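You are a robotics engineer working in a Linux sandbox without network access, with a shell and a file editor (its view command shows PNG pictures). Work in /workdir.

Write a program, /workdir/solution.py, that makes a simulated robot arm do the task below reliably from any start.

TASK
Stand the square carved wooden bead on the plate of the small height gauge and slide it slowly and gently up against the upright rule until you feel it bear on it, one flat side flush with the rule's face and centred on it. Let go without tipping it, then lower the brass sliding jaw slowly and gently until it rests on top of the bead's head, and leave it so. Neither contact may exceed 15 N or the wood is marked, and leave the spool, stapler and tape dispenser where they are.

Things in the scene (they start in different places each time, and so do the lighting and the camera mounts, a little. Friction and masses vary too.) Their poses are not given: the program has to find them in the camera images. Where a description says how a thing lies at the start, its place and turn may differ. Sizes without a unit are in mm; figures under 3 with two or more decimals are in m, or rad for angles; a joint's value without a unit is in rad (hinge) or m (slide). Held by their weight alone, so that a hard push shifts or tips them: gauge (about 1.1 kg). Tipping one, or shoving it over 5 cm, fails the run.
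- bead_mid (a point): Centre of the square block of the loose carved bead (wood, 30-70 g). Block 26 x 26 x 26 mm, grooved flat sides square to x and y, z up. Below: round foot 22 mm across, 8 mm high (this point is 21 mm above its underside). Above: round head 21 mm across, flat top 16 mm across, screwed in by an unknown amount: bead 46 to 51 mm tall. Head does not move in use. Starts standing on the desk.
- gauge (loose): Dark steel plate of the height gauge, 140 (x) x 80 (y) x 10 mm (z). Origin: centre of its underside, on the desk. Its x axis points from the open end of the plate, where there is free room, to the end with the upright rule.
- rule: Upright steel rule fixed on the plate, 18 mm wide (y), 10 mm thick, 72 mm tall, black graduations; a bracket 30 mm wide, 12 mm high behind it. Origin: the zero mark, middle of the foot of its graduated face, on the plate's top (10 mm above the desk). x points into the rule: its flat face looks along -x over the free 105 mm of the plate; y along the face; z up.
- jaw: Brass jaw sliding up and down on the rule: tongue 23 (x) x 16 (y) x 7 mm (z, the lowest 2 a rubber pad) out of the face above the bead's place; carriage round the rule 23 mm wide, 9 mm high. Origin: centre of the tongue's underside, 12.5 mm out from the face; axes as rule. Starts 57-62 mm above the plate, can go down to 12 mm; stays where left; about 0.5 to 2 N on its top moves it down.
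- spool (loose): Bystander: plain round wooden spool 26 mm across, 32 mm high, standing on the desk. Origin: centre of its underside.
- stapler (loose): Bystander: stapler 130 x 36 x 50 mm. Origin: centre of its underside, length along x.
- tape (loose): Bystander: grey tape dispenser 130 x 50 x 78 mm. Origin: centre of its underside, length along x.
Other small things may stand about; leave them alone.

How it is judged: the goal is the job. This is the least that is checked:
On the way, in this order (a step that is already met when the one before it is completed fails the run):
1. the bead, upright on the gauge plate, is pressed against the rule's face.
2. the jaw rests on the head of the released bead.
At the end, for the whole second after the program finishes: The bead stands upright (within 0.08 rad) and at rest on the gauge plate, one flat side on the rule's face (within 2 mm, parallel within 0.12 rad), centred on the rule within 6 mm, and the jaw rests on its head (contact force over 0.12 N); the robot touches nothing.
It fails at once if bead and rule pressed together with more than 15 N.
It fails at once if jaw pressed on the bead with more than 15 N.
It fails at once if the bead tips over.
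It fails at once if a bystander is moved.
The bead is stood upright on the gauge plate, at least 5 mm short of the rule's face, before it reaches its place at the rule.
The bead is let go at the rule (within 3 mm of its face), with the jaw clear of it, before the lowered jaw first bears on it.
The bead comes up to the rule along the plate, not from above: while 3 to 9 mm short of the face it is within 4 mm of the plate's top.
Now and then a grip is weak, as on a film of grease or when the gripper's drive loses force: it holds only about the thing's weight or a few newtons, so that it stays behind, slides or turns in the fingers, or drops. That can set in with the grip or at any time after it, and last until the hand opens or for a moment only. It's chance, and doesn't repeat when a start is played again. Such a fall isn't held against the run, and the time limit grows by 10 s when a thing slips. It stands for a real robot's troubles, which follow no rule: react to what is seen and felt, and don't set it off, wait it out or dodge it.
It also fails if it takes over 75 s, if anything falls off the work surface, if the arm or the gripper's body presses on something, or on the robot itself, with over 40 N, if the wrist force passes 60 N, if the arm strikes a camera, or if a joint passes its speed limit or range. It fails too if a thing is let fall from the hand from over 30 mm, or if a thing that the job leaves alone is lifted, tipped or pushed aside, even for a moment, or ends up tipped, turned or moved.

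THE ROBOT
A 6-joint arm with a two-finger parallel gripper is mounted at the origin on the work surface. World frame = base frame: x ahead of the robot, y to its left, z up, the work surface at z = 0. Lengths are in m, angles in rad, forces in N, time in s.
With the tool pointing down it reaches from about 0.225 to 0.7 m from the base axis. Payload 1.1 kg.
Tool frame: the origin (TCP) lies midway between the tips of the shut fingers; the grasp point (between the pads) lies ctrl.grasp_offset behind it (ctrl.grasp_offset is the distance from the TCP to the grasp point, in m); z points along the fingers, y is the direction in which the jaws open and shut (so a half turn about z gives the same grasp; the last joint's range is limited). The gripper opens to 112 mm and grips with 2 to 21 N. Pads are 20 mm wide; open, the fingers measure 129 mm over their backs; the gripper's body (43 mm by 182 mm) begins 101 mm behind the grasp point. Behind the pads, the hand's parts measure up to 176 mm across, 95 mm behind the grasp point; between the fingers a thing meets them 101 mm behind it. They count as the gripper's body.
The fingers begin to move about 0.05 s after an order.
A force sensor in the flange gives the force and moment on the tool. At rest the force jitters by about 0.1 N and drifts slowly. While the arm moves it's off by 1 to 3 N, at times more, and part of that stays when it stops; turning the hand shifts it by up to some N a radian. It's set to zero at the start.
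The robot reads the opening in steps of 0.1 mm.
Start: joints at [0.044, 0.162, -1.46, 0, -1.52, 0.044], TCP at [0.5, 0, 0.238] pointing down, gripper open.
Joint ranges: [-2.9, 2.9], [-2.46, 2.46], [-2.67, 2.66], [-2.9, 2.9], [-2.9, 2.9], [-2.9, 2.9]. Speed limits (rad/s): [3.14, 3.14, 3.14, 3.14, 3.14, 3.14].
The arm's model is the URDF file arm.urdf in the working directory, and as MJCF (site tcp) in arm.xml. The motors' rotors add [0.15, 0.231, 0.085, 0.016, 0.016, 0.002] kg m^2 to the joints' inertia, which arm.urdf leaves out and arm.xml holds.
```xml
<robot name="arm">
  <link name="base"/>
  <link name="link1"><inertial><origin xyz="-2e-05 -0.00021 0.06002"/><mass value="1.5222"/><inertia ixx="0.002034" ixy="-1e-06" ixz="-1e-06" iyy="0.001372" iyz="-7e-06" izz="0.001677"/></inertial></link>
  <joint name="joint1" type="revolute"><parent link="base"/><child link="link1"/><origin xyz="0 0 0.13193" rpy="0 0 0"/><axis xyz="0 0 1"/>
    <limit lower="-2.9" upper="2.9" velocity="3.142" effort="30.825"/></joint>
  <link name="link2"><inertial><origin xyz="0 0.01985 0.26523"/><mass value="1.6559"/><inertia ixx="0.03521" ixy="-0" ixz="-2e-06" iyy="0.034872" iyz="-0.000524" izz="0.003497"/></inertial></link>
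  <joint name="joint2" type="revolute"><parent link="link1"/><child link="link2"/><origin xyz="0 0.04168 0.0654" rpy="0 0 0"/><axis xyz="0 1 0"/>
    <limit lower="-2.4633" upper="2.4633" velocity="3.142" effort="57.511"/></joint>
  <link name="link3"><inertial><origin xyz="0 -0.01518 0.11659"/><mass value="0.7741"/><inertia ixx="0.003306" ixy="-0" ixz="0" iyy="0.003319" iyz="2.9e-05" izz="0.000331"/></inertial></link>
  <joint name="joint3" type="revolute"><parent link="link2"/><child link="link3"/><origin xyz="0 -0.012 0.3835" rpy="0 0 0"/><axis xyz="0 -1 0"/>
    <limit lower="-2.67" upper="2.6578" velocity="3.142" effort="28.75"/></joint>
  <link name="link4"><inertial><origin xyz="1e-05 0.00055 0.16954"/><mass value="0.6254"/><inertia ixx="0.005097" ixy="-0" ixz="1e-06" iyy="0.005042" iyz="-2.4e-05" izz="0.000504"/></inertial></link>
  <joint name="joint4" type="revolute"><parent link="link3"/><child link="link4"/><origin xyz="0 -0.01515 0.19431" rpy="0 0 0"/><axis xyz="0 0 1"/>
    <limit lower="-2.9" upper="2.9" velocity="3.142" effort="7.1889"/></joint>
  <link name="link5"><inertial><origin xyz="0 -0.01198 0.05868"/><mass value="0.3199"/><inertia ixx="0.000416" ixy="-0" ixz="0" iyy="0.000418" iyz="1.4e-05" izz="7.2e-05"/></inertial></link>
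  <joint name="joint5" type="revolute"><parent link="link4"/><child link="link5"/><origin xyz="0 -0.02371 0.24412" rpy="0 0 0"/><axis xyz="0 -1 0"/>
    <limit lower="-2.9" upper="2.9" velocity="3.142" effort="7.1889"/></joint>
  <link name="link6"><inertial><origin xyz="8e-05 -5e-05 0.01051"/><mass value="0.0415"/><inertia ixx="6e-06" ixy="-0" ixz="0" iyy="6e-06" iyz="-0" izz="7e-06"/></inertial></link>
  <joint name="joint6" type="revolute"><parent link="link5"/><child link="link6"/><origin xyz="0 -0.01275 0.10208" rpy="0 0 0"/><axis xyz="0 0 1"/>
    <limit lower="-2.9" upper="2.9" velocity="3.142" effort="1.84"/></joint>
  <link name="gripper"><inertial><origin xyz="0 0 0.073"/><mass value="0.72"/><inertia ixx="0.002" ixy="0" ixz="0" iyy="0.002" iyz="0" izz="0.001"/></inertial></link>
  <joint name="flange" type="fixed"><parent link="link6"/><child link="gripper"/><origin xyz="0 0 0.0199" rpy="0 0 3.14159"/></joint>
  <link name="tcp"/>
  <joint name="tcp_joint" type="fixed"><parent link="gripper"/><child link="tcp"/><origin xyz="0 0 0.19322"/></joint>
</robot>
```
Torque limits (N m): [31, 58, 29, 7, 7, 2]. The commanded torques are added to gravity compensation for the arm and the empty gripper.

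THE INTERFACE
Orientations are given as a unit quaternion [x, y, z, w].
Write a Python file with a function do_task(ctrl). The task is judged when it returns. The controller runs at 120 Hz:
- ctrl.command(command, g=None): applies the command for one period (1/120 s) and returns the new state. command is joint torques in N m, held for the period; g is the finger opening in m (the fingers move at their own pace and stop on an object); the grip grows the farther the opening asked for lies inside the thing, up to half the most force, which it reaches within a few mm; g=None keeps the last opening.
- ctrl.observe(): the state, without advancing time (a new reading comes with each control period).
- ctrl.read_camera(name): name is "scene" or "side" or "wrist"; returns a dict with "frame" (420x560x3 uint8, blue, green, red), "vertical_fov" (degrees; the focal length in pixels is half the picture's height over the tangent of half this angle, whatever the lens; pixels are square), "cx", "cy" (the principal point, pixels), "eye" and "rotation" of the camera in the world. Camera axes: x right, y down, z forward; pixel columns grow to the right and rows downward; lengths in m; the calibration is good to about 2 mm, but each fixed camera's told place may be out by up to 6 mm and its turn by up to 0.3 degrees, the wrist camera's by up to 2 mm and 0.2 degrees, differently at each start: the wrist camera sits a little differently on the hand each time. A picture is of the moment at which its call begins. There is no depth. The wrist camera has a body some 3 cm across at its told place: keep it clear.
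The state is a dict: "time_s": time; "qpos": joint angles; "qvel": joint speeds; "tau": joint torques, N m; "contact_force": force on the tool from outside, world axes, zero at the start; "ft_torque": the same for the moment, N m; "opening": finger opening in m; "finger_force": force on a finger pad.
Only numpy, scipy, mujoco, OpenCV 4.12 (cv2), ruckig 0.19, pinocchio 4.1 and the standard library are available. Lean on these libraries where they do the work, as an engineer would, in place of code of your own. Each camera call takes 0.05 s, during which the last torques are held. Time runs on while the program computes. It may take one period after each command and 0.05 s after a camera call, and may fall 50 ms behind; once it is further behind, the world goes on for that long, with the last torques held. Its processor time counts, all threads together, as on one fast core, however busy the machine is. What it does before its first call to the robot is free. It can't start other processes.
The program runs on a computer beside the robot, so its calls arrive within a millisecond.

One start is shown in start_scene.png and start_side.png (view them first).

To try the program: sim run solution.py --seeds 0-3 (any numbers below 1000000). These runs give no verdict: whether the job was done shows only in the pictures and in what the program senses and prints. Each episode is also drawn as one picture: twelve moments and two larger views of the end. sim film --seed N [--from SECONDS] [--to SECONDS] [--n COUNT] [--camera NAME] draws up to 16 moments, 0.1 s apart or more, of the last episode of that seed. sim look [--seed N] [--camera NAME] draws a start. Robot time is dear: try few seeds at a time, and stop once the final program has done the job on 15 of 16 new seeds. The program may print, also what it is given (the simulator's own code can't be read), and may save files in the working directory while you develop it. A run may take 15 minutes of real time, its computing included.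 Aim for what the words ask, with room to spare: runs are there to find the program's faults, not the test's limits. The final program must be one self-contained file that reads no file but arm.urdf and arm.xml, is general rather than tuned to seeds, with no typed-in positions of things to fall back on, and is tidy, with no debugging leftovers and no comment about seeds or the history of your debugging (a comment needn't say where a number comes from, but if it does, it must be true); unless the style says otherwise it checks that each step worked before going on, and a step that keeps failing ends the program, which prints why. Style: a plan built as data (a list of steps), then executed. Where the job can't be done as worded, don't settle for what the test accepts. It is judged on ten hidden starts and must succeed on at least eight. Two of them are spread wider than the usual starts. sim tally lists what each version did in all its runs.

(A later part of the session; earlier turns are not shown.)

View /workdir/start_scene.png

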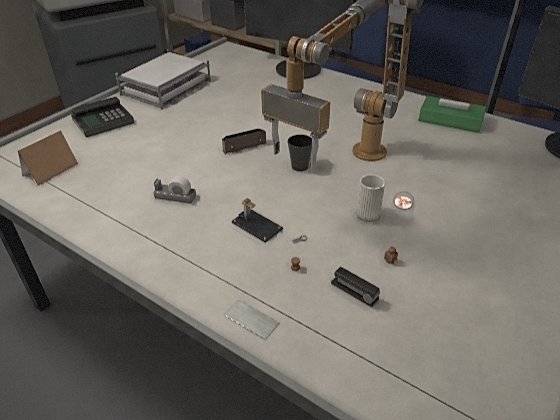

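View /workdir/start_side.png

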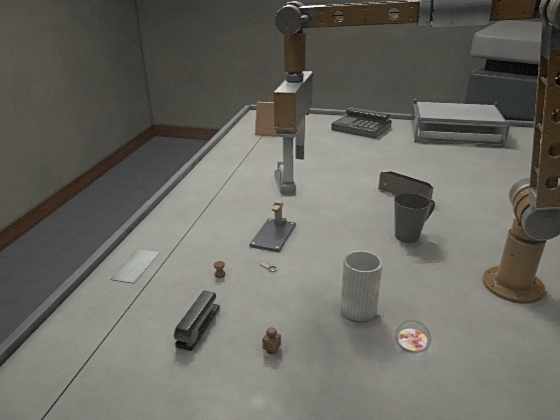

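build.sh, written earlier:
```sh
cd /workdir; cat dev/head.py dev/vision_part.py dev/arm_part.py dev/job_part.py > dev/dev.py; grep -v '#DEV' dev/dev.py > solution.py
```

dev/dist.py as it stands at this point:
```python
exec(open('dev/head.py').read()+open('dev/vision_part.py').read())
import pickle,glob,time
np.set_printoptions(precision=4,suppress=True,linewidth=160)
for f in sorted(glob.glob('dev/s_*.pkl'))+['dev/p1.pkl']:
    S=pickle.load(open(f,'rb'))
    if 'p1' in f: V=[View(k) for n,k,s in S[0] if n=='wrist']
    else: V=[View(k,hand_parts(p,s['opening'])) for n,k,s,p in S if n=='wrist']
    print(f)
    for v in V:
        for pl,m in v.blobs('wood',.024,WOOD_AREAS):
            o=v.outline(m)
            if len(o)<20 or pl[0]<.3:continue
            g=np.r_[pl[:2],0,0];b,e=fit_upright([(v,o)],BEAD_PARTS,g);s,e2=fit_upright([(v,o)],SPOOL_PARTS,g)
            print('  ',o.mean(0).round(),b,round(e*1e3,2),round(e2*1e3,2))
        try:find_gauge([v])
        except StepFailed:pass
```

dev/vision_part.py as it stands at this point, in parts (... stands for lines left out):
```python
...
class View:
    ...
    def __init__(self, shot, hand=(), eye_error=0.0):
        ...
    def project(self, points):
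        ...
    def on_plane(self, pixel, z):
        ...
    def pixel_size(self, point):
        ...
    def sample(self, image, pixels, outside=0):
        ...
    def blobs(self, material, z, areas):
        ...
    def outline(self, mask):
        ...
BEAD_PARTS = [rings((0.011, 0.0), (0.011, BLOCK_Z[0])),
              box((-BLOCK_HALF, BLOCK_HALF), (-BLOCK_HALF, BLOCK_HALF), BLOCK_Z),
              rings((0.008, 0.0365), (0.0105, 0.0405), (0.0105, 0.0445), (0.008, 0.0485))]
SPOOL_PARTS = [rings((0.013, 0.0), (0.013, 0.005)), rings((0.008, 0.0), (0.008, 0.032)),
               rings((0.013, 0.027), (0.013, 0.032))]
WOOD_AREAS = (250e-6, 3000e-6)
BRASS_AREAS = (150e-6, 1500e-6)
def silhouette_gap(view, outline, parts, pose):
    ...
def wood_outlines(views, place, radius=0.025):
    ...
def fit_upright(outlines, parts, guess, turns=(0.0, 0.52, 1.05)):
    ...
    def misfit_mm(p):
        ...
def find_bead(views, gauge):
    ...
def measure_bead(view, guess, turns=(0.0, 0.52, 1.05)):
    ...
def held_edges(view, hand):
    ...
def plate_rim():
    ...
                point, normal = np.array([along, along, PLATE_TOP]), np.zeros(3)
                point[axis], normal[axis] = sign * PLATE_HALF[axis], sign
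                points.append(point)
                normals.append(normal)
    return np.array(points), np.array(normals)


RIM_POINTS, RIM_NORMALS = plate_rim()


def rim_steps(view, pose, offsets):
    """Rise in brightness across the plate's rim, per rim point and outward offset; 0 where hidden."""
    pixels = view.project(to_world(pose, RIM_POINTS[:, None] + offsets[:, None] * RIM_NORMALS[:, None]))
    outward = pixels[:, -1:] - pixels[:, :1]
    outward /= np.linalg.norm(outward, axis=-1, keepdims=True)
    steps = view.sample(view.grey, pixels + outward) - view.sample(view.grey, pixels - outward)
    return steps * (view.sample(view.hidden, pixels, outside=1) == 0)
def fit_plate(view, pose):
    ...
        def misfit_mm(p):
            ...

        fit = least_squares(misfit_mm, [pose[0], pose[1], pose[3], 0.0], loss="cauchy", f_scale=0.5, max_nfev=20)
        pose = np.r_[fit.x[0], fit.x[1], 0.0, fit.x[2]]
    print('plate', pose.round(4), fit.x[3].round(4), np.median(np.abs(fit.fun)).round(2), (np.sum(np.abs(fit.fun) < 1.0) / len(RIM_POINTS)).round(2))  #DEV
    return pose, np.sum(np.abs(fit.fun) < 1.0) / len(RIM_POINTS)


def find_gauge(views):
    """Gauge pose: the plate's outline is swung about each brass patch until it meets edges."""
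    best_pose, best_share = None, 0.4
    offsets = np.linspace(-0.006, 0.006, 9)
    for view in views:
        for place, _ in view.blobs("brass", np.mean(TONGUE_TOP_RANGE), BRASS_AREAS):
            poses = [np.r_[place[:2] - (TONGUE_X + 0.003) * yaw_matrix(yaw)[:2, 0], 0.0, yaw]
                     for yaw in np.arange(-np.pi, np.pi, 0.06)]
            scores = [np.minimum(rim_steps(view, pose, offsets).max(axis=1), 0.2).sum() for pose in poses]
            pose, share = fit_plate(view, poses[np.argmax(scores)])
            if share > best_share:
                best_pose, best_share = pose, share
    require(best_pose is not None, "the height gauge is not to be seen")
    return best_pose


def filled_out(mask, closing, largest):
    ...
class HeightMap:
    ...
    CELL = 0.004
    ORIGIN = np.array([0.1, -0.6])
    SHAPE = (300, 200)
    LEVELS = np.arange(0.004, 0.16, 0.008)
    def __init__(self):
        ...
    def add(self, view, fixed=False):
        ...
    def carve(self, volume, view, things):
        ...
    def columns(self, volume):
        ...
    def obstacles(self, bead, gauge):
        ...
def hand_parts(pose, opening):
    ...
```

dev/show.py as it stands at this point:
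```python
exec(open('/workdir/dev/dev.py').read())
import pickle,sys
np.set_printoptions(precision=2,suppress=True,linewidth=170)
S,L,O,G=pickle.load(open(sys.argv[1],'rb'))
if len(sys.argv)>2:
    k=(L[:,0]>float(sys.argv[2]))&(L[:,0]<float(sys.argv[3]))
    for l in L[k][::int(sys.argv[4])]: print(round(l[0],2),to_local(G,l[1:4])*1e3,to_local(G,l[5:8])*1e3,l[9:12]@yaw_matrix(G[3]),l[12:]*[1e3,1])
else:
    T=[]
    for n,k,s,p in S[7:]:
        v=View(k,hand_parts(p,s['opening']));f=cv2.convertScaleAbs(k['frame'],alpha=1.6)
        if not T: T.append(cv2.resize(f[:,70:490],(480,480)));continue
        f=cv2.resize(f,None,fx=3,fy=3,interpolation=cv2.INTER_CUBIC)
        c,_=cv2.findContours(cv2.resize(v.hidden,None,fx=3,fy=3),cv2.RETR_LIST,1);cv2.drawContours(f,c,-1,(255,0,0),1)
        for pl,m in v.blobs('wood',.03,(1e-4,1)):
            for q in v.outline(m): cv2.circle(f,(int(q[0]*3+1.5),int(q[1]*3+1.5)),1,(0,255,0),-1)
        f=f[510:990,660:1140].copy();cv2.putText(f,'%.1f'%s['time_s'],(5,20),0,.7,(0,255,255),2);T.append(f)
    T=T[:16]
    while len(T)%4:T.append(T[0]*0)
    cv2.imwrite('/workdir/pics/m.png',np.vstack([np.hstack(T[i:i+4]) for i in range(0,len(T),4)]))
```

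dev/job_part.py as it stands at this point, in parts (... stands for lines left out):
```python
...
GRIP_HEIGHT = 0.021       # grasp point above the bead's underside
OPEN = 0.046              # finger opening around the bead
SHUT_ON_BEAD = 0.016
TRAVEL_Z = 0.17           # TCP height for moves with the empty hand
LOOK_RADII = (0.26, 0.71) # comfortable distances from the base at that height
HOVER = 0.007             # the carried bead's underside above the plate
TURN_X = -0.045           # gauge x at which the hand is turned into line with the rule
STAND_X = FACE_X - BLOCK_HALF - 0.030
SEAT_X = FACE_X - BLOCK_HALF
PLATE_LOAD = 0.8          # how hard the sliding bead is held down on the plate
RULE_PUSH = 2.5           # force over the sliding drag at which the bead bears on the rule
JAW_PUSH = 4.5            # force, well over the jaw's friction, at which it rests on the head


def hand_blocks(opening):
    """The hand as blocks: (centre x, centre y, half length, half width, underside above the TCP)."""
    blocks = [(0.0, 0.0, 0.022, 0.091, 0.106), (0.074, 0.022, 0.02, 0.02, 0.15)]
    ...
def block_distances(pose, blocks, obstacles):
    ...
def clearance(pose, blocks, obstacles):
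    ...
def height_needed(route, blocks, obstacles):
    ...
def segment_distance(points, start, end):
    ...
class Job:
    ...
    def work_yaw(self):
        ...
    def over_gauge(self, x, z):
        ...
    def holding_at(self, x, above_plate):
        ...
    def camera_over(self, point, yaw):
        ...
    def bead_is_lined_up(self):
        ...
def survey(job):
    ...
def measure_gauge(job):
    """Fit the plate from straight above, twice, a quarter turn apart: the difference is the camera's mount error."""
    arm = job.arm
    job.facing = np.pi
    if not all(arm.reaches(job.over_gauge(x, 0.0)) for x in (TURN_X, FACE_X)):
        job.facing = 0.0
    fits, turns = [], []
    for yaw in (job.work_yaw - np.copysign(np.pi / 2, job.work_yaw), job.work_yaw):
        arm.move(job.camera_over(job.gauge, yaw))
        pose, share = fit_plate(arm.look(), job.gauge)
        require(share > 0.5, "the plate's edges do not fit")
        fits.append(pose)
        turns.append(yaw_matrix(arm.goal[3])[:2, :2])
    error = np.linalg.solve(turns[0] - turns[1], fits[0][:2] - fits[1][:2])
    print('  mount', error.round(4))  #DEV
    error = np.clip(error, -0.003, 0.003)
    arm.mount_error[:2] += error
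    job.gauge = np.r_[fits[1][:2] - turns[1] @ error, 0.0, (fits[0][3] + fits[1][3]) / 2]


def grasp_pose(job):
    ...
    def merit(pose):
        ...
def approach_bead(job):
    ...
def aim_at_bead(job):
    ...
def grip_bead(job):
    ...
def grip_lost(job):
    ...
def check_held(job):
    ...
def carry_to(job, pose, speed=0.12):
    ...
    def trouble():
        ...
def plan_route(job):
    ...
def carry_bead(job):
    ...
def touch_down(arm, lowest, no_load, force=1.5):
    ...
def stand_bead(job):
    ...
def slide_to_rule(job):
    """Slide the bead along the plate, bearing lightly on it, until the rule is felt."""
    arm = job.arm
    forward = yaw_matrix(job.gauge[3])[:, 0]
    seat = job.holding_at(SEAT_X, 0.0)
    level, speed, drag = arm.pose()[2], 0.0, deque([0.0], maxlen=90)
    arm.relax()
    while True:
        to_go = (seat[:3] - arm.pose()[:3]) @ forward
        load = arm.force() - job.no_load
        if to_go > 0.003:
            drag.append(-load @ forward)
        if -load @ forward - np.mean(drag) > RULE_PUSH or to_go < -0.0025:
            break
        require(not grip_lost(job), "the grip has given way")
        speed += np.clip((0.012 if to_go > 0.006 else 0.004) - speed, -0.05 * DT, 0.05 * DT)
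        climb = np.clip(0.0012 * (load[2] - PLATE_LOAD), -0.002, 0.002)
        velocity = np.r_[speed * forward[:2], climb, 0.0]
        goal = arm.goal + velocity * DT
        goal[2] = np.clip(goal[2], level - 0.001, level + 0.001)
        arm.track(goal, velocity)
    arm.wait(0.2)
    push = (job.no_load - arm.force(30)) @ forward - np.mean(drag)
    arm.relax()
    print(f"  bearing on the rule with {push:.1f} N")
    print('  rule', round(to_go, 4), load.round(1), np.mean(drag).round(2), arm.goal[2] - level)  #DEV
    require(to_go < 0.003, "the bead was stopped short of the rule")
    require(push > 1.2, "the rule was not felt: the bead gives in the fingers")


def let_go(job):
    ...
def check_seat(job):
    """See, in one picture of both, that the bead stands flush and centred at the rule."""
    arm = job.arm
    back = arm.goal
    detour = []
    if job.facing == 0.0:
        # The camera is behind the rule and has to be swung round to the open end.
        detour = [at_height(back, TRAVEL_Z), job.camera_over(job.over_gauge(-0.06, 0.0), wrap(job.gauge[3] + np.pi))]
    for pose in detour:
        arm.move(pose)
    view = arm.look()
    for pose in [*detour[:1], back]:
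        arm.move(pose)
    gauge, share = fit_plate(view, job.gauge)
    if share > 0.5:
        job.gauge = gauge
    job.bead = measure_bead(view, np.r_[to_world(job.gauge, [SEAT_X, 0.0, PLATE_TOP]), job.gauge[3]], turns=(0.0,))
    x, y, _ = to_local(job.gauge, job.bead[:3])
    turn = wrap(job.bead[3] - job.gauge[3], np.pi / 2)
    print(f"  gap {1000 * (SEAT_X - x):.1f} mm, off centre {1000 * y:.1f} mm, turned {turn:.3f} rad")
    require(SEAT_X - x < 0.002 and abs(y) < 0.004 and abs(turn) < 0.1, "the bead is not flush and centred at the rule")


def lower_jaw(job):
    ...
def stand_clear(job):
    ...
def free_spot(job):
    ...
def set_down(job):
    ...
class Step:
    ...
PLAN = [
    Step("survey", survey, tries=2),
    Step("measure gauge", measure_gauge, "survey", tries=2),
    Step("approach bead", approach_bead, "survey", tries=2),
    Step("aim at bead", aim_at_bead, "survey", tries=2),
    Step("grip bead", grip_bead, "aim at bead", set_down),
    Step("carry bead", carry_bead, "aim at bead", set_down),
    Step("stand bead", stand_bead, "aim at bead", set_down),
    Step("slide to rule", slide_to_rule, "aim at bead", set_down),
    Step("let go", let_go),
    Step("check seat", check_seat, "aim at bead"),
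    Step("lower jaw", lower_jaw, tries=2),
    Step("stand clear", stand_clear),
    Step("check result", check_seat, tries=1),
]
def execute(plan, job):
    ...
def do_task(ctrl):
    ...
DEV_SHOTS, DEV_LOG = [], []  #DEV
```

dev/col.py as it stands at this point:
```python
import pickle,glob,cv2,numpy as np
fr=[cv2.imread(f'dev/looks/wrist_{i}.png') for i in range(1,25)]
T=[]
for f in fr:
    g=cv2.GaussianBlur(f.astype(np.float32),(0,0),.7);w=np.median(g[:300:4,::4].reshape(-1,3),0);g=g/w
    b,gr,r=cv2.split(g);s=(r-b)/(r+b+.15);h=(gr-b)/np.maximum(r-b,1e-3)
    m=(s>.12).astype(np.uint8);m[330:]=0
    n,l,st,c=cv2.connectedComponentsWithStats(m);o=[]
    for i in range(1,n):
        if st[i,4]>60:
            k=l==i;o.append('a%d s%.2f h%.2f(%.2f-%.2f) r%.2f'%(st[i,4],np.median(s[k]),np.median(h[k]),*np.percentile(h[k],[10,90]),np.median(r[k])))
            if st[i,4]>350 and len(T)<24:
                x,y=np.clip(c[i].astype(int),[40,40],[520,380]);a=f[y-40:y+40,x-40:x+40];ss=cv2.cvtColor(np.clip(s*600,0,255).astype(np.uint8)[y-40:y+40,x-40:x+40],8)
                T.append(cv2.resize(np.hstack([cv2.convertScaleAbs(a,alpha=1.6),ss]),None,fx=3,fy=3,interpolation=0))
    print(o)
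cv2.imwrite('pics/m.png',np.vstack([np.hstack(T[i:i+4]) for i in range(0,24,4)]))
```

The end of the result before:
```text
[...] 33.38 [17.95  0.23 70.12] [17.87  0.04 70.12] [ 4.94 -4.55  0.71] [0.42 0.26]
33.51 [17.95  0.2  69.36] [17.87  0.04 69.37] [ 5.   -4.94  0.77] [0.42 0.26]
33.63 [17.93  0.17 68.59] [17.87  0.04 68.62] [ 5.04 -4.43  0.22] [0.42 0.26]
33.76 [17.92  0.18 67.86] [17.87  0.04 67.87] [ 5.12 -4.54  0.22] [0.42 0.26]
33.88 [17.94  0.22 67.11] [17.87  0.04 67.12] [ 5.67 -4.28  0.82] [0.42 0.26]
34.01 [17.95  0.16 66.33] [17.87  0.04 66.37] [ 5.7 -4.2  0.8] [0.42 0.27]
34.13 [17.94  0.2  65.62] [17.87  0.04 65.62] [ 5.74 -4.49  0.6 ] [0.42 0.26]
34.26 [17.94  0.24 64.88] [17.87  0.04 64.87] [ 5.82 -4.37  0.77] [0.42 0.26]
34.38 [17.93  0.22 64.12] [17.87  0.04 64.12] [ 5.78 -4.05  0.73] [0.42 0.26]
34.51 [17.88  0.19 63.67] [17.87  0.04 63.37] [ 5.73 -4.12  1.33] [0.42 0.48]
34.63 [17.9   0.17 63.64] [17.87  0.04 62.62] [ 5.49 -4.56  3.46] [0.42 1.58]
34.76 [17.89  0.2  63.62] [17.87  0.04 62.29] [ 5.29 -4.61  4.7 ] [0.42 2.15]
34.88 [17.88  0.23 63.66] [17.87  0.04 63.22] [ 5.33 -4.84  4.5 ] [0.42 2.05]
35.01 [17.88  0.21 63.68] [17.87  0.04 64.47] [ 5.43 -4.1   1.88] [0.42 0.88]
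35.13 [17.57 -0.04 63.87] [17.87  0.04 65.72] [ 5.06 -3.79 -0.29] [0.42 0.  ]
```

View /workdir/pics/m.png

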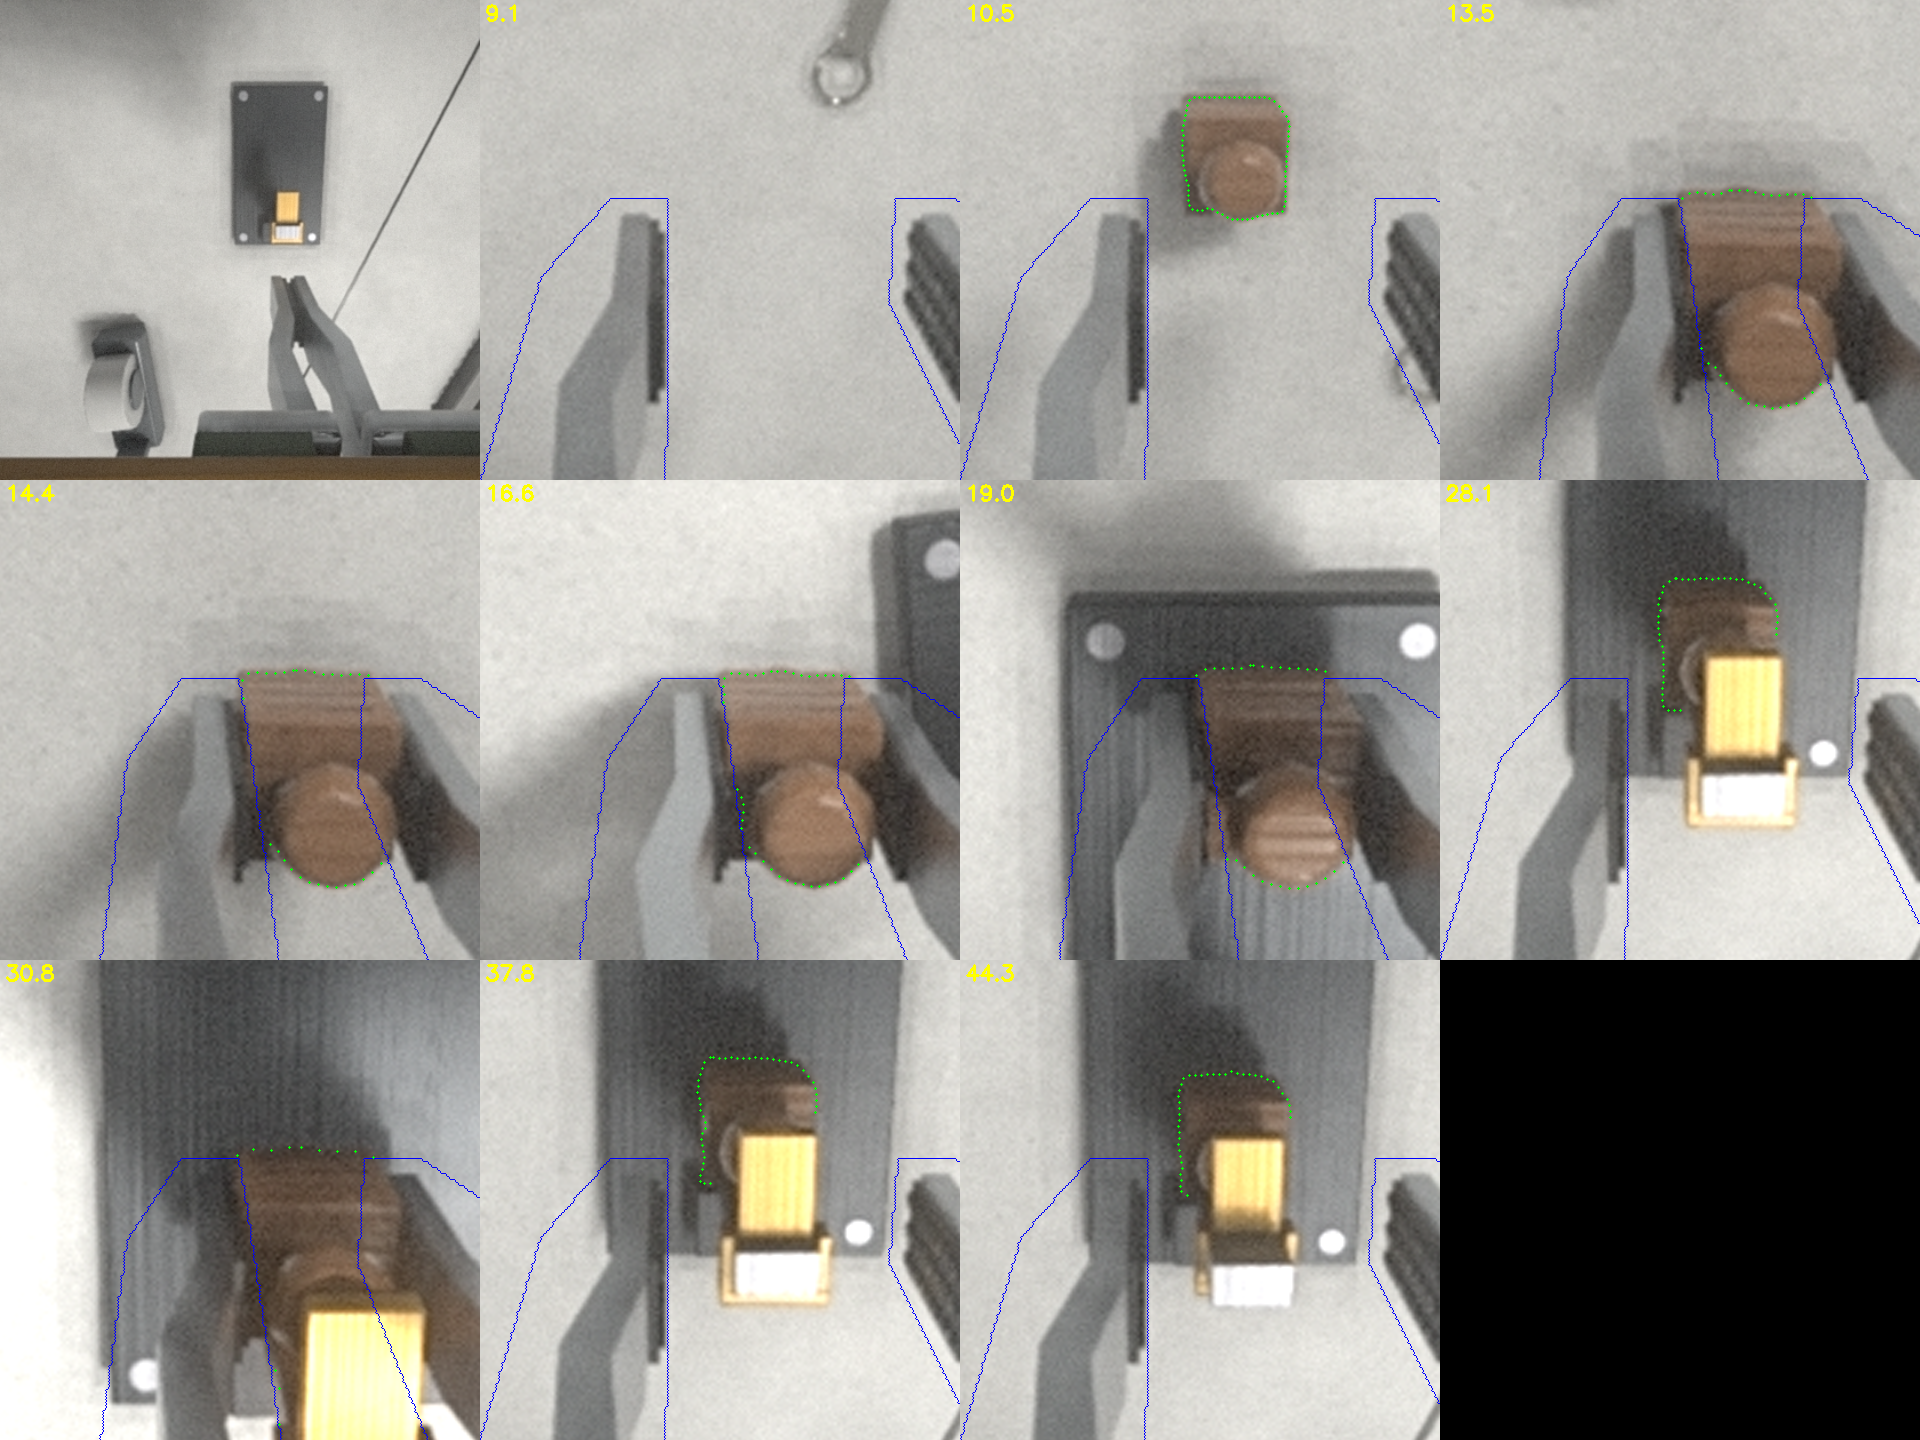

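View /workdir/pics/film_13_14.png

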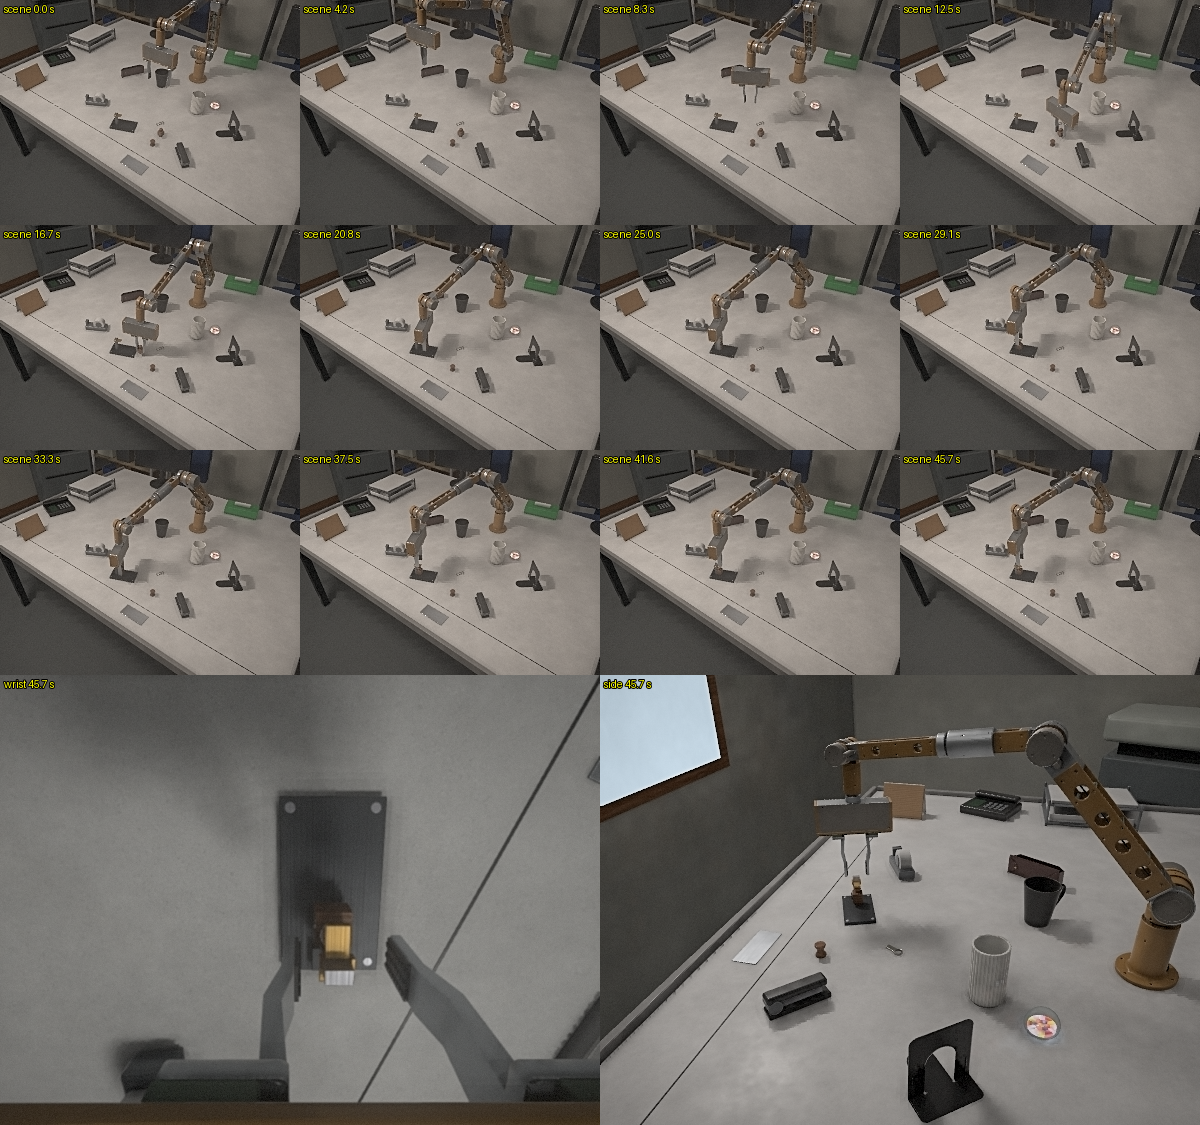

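```bash
cd /workdir; python - <<'E'
exec(open('dev/ed.py').read()) if False else None
def rep(s,a,b):
    assert s.count(a)==1,(a,s.count(a)); return s.replace(a,b)
s=open('dev/vision_part.py').read()
s=rep(s,"def find_gauge(views):",'''def fit_screws(view, pose):
    """Gauge pose refined on the plate's bright corner screws, which shadows do not displace as they do its edges."""
    offsets = np.arange(-0.008, 0.00801, 0.00025)
    patch = box(offsets, offsets, [0.0]).reshape(len(offsets), len(offsets), 3)
    radius = np.linalg.norm(patch, axis=-1)[12:-12, 12:-12]
    template = (radius < SCREW_RADIUS).astype(np.float32)
    known, seen = [], []
    for screw in SCREWS:
        pixels = view.project(to_world(pose, screw + patch))
        match = cv2.matchTemplate(view.sample(view.grey, pixels), template, cv2.TM_CCOEFF_NORMED)
        row, col = np.unravel_index(match.argmax(), match.shape)
        if match[row, col] > 0.7 and not view.sample(view.hidden, pixels[32:33, 32], outside=1).any():
            known.append(screw)
            seen.append(to_world(pose, screw + patch[row + 20, col + 20]))
        DEV_M.append(round(float(match.max()), 2))  #DEV
    require(len(known) >= 3, "the plate's screws are not to be seen")

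    def misfit(p):
        return (to_world(np.r_[p[0], p[1], 0.0, p[2]], np.array(known) * (1.0 + p[3])) - seen)[:, :2].ravel()

    fit = least_squares(misfit, [pose[0], pose[1], pose[3], 0.0])
    print('screws', fit.x.round(4), (np.abs(fit.fun).max() * 1e3).round(2), DEV_M[-4:])  #DEV
    if DEV_V: print((to_local(np.r_[fit.x[0], fit.x[1], 0.0, fit.x[2]], seen)[:, :2] * 1e3).round(1).tolist())  #DEV
    require(np.abs(fit.fun).max() < 0.0012, "the plate's screws do not fit")
    return np.r_[fit.x[0], fit.x[1], 0.0, fit.x[2]]


DEV_M, DEV_V = [], False  #DEV
def find_gauge(views):''')
s=rep(s,"RIM_POINTS, RIM_NORMALS = plate_rim()\n","RIM_POINTS, RIM_NORMALS = plate_rim()\nSCREWS = box((-0.062, 0.062), (-0.032, 0.032), [PLATE_TOP])\nSCREW_RADIUS = 0.0037\n")
open('dev/vision_part.py','w').write(s)
E
sh dev/build.sh; cat > dev/ts.py <<'E'
exec(open('/workdir/dev/dev.py').read())
import pickle,glob
DEV_V=True
for f in glob.glob('dev/r_*.pkl'):
    S,L,O,G=pickle.load(open(f,'rb'));print(f)
    for n,k,s,p in S[6:]:
        if .05<p[2]<.2 and np.linalg.norm(p[:2]-G[:2])<.11:
            v=View(k,hand_parts(p,s['opening']));print(s['time_s'],end=' ');g,_=fit_plate(v,G)
            try:fit_screws(v,g)
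            except StepFailed as e:print(e,DEV_M[-4:])
for f in glob.glob('dev/s_*.pkl'):
    S=pickle.load(open(f,'rb'));n,k,s,p=S[-1];v=View(k,hand_parts(p,s['opening']));fit_screws(v,find_gauge([v]))
E
python dev/ts.py
```

```text
dev/r_80395.pkl
5.6083 plate [ 0.6834 -0.0952  0.     -1.1718] -0.0167 0.3 0.98
screws [ 0.6849 -0.0965 -1.1754  0.0032] 0.11 [0.88, 0.89, 0.9, 0.9]
[[-62.1, -32.1], [-62.3, 32.2], [62.2, -32.2], [62.2, 32.1]]
7.1667 plate [ 0.684  -0.0959  0.     -1.1761] -0.0259 0.21 0.99
screws [ 0.6862 -0.0971 -1.1749  0.0028] 0.11 [0.89, 0.9, 0.89, 0.89]
[[-62.2, -32.0], [-62.1, 32.0], [62.3, -32.1], [62.1, 32.1]]
28.1083 plate [ 0.6845 -0.0956  0.     -1.1702] -0.0255 0.25 0.79
screws [ 0.6864 -0.0972 -1.1754  0.006 ] 0.07 [0.9, 0.91, 0.37, 0.91]
[[-62.3, -32.2], [-62.4, 32.3], [62.3, 32.2]]
37.825 plate [ 0.6845 -0.0959  0.     -1.1726] -0.0273 0.26 0.77
screws [ 0.6866 -0.0977 -1.1742  0.0036] 0.06 [0.89, 0.91, 0.27, 0.91]
[[-62.2, -32.1], [-62.3, 32.1], [62.2, 32.1]]
44.2667 plate [ 0.6846 -0.0963  0.     -1.1716] -0.0288 0.19 0.88
screws [ 0.6866 -0.0978 -1.174   0.0044] 0.05 [0.9, 0.91, 0.4, 0.9]
[[-62.3, -32.1], [-62.2, 32.1], [62.3, 32.2]]
dev/r_21321.pkl
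5.8167 plate [ 0.4752 -0.1138  0.     -2.1004] -0.0019 0.28 1.0
screws [ 0.4749 -0.1133 -2.0992  0.0048] 0.16 [0.89, 0.85, 0.89, 0.89]
[[-62.5, -32.2], [-62.1, 32.1], [62.3, -32.1], [62.4, 32.2]]
7.375 plate [ 0.4751 -0.1163  0.     -2.102 ] -0.0035 0.19 0.9
screws [ 0.4751 -0.1153 -2.0997  0.0048] 0.23 [0.88, 0.86, 0.87, 0.88]
[[-62.5, -32.4], [-62.0, 32.1], [62.0, -32.1], [62.5, 32.4]]
29.7333 plate [ 0.4756 -0.1162  0.     -2.1018] -0.0001 0.09 0.89
screws [ 0.4752 -0.1163 -2.0987  0.0088] 0.1 [0.89, 0.87, 0.44, 0.89]
[[-62.6, -32.3], [-62.4, 32.2], [62.6, 32.3]]
36.7167 plate [ 0.4755 -0.1163  0.     -2.1034] -0.0011 0.15 0.89
screws [ 0.4752 -0.1163 -2.0994  0.008 ] 0.01 [0.88, 0.9, 0.42, 0.88]
[[-62.5, -32.3], [-62.5, 32.2], [62.5, 32.3]]
dev/r_34708.pkl
5.9583 plate [ 0.4753 -0.1161  0.     -2.1037] -0.0023 0.21 0.8
screws [ 0.475  -0.1153 -2.1001  0.0032] 0.11 [0.89, 0.86, 0.88, 0.88]
[[-62.3, -32.2], [-62.1, 32.1], [62.2, -32.1], [62.2, 32.2]]
22.0833 plate [ 0.4759 -0.1153  0.     -2.1046] -0.0042 0.13 0.67
screws [ 0.4753 -0.1162 -2.1006  0.0057] 0.15 [0.88, 0.9, 0.66, 0.86]
[[-62.5, -32.3], [-62.2, 32.2], [62.3, 32.2]]
34.8083 plate [ 0.4757 -0.1159  0.     -2.1032] -0.0028 0.13 0.83
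screws [ 0.4754 -0.1157 -2.1013  0.0068] 0.07 [0.88, 0.88, 0.53, 0.88]
[[-62.5, -32.3], [-62.3, 32.2], [62.4, 32.2]]
39.9667 plate [ 0.4757 -0.116   0.     -2.1028] -0.0014 0.25 0.83
screws [ 0.4753 -0.1158 -2.1012  0.0084] 0.05 [0.88, 0.9, 0.34, 0.89]
[[-62.6, -32.3], [-62.5, 32.2], [62.5, 32.3]]
45.0833 plate [ 0.4757 -0.1159  0.     -2.1022] -0.001 0.2 0.83
screws [ 0.4753 -0.1159 -2.1014  0.0076] 0.12 [0.9, 0.9, 0.44, 0.88]
[[-62.5, -32.1], [-62.5, 32.1], [62.5, 32.3]]
plate [ 0.6739 -0.0909  0.     -1.9934] -0.0087 0.47 0.77
plate [ 0.6731 -0.0916  0.     -1.9945] -0.0011 0.08 0.74
screws [ 0.6746 -0.0911 -1.9977  0.0028] 0.17 [0.86, 0.88, 0.87, 0.88]
[[-62.0, -32.0], [-62.3, 32.0], [62.2, -32.2], [62.2, 32.1]]
plate [ 0.6369 -0.256   0.     -1.9579] -0.0176 0.31 0.81
screws [ 0.6369 -0.2553 -1.9535 -0.002 ] 0.41 [0.87, 0.86, 0.87, 0.73]
[[-61.7, -31.9], [-61.9, 31.8], [61.5, -32.2], [62.1, 32.3]]
plate [ 0.5756 -0.2443  0.     -1.7356] -0.0089 0.48 0.7
Traceback (most recent call last):
  File "/workdir/dev/ts.py", line 12, in <module>
    S=pickle.load(open(f,'rb'));n,k,s,p=S[-1];v=View(k,hand_parts(p,s['opening']));fit_screws(v,find_gauge([v]))
                                                                                   ~~~~~~~~~~^^^^^^^^^^^^^^^^^^^
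  File "<string>", line 307, in fit_screws
  File "<string>", line 44, in require
StepFailed: the plate's screws are not to be seen
```

```bash
cd /workdir; python - <<'E'
def rep(s,a,b):
    assert s.count(a)==1,(a,s.count(a)); return s.replace(a,b)
def between(s,a,b,new):
    i=s.index(a);j=s.index(b,i);return s[:i]+new+s[j:]
s=open('dev/vision_part.py').read()
s=between(s,"def fit_screws","def find_gauge",'''def fit_screws(view, pose):
    """Gauge pose refined on the plate's bright corner screws, or None if fewer than three of them fit."""
    reach, margin, step = 40, 20, 0.00025
    offsets = np.arange(-reach, reach + 1) * step
    patch = box(offsets, offsets, [0.0]).reshape(len(offsets), len(offsets), 3)
    disc = (np.linalg.norm(patch[margin:-margin, margin:-margin], axis=-1) < SCREW_RADIUS).astype(np.float32)
    known, seen = [], []
    for screw in SCREWS:
        pixels = view.project(to_world(pose, screw + patch))
        match = cv2.matchTemplate(view.sample(view.grey, pixels), disc, cv2.TM_CCOEFF_NORMED)
        row, col = np.add(np.unravel_index(match.argmax(), match.shape), reach - margin)
        if match.max() > 0.7 and not view.sample(view.hidden, pixels, outside=1)[row, col]:
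            known.append(screw)
            seen.append(to_world(pose, screw + patch[row, col]))
        DEV_M.append(round(float(match.max()), 2))  #DEV
    if len(known) < 3:
        print('screws none', DEV_M[-4:])  #DEV
        return None

    def misfit(p):
        return (to_world(np.r_[p[0], p[1], 0.0, p[2]], np.array(known) * (1.0 + p[3])) - seen)[:, :2].ravel()

    fit = least_squares(misfit, [pose[0], pose[1], pose[3], 0.0])
    print('screws', fit.x.round(4), (np.abs(fit.fun).max() * 1e3).round(2), DEV_M[-4:])  #DEV
    return np.r_[fit.x[0], fit.x[1], 0.0, fit.x[2]] if np.abs(fit.fun).max() < 0.001 else None


def refit_gauge(view, guess):
    """Gauge pose from a close picture: by the screws, which shadows do not displace, or else by the edges."""
    by_edges, share = fit_plate(view, guess)
    by_screws = fit_screws(view, by_edges)
    require(by_screws is not None or share > 0.5, "the gauge's plate is not where it should be")
    return by_edges if by_screws is None else by_screws


DEV_M = []  #DEV
''')
open('dev/vision_part.py','w').write(s)
s=open('dev/job_part.py').read()
s=rep(s,'''        pose, share = fit_plate(arm.look(), job.gauge)
        require(share > 0.5, "the plate's edges do not fit")
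        fits.append(pose)
''','''        job.gauge = refit_gauge(arm.look(), job.gauge)
        fits.append(job.gauge)
''')
s=rep(s,'''    gauge, share = fit_plate(view, job.gauge)
    if share > 0.5:
        job.gauge = gauge
''','''    job.gauge = refit_gauge(view, job.gauge)
''')
s=rep(s,"to_go < -0.0025","to_go < -0.003");s=rep(s,"RULE_PUSH = 2.5 ","RULE_PUSH = 2.2 ")
open('dev/job_part.py','w').write(s)
E
sh dev/build.sh; cat > dev/ts.py <<'E'
exec(open('/workdir/dev/dev.py').read())
import pickle,glob
k=pickle.load(open('dev/p1.pkl','rb'))[0][2][1]
for i in range(1,25):
    k=dict(k,frame=cv2.imread(f'dev/looks/wrist_{i}.png'));v=View(k,hand_parts(np.array([.4989,.0007,.234,0]),.112));print(i)
    try:fit_screws(v,find_gauge([v]))
    except StepFailed as e:print(e)
for f in glob.glob('dev/s_*.pkl'):
    S=pickle.load(open(f,'rb'));n,k,s,p=S[-1];v=View(k,hand_parts(p,s['opening']));fit_screws(v,find_gauge([v]))
E
python dev/ts.py | tr '\n' ' ' | sed 's/ \([0-9]\+\) \(plate\|the\)/\n\1 \2/g'
```

```text
1 plate [ 0.6629 -0.0797  0.     -1.0741] -0.0121 0.22 0.67 screws [ 6.6250e-01 -8.0100e-02 -1.0773e+00  4.0000e-04] 0.11 [0.87, 0.89, 0.88, 0.0]
2 plate [ 0.4307 -0.2326  0.     -2.0257] -0.0049 0.07 0.5 screws none [0.85, 0.85, 0.84, 0.86]
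3 plate [ 0.4388 -0.1398  0.     -1.4782] -0.0191 0.39 0.73 screws [ 0.438  -0.1397 -1.4786  0.0016] 0.05 [0.84, 0.86, 0.47, 0.85]
4 plate [ 0.531  -0.1306  0.     -2.0289] -0.0295 0.29 0.82 screws [ 0.5277 -0.1323 -2.0317 -0.004 ] 0.25 [0.87, 0.89, 0.88, 0.86]
5 plate [ 0.6333 -0.2107  0.     -1.8075] -0.002 0.22 0.69 screws none [0.24, 0.27, 0.33, 0.39]
6 plate [ 0.5341 -0.0661  0.     -1.7055] -0.0068 0.31 0.83 screws [ 0.5332 -0.0663 -1.7079  0.0048] 0.12 [0.87, 0.88, 0.88, 0.88]
7 plate [ 0.5652 -0.0918  0.     -1.8706] -0.0028 0.22 0.9 screws [ 0.5656 -0.0924 -1.871   0.0036] 0.19 [0.87, 0.87, 0.87, 0.85]
8 plate [ 0.5568 -0.1451  0.     -1.255 ] -0.0192 0.45 0.81 screws [ 0.5567 -0.1484 -1.2566  0.0016] 0.08 [0.88, 0.87, 0.88, 0.86]
9 plate [ 0.4896 -0.1964  0.     -1.2661] -0.0241 0.26 0.93 screws [ 0.4884 -0.1979 -1.2673  0.0024] 0.11 [0.87, 0.88, 0.55, 0.87]
10 the height gauge is not to be seen
11 the height gauge is not to be seen
12 plate [ 0.5958 -0.0435  0.     -1.9232] -0.029 0.16 0.75 screws [ 0.5956 -0.0477 -1.9244  0.0032] 0.17 [0.86, 0.87, 0.88, 0.89]
13 plate [ 0.5207 -0.0863  0.     -1.8338] -0.0081 0.17 0.98 screws [ 0.5199 -0.0867 -1.8335  0.0044] 0.18 [0.87, 0.87, 0.87, 0.87]
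14 the height gauge is not to be seen
15 plate [ 0.5103 -0.0575  0.     -2.0735] -0.0094 0.31 0.77 screws [ 0.5105 -0.0589 -2.0715  0.0024] 0.13 [0.87, 0.88, 0.86, 0.88]
16 the height gauge is not to be seen
17 plate [ 0.6705 -0.2112  0.     -1.7175] 0.0176 0.04 0.46 screws none [0.76, 0.0, 0.62, 0.35]
18 plate [ 0.5509 -0.1405  0.     -2.0311] -0.0147 0.21 0.88 screws [ 0.5494 -0.1414 -2.0338  0.0053] 0.39 [0.84, 0.88, 0.84, 0.86]
19 plate [ 0.5775 -0.0746  0.     -2.0539] -0.0275 0.17 0.87 screws [ 5.7680e-01 -7.7900e-02 -2.0579e+00  1.6000e-03] 0.06 [0.89, 0.88, 0.88, 0.89]
20 plate [ 0.4466 -0.1708  0.     -1.5568] -0.0303 0.16 0.49 screws [ 0.442  -0.1739 -1.5511 -0.0016] 0.2 [0.75, 0.8, 0.55, 0.88]
21 plate [ 0.6447 -0.2029  0.     -1.9982] -0.0423 0.25 0.68 screws none [0.85, 0.38, 0.86, 0.46]
22 plate [ 0.5515 -0.1532  0.     -1.401 ] -0.0085 0.35 0.73 screws [ 5.5230e-01 -1.5410e-01 -1.4034e+00  1.2000e-03] 0.31 [0.83, 0.87, 0.87, 0.87]
23 plate [ 0.6699 -0.0887  0.     -1.9599] -0.0121 0.68 0.44 screws none [0.4, 0.0, 0.89, 0.57]
24 plate [ 0.524  -0.0494  0.     -1.5613] 0.0062 0.23 0.9 screws [ 5.2400e-01 -4.9200e-02 -1.5621e+00  4.0000e-04] 0.12 [0.88, 0.88, 0.87, 0.86] plate [ 0.6739 -0.0909  0.     -1.9934] -0.0087 0.47 0.77 plate [ 0.6731 -0.0916  0.     -1.9945] -0.0011 0.08 0.74 screws [ 0.6746 -0.0911 -1.9977  0.0028] 0.17 [0.86, 0.88, 0.87, 0.88] plate [ 0.6369 -0.256   0.     -1.9579] -0.0176 0.31 0.81 screws [ 0.6369 -0.2553 -1.9535 -0.002 ] 0.41 [0.87, 0.86, 0.87, 0.73] plate [ 0.5756 -0.2443  0.     -1.7356] -0.0089 0.48 0.7 screws none [0.76, 0.76, 0.69, 0.65] plate [ 0.6827 -0.0945  0.     -1.1752] -0.0316 0.34 0.9 screws [ 0.6851 -0.0959 -1.1757  0.0032] 0.2 [0.87, 0.88, 0.88, 0.88]
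```

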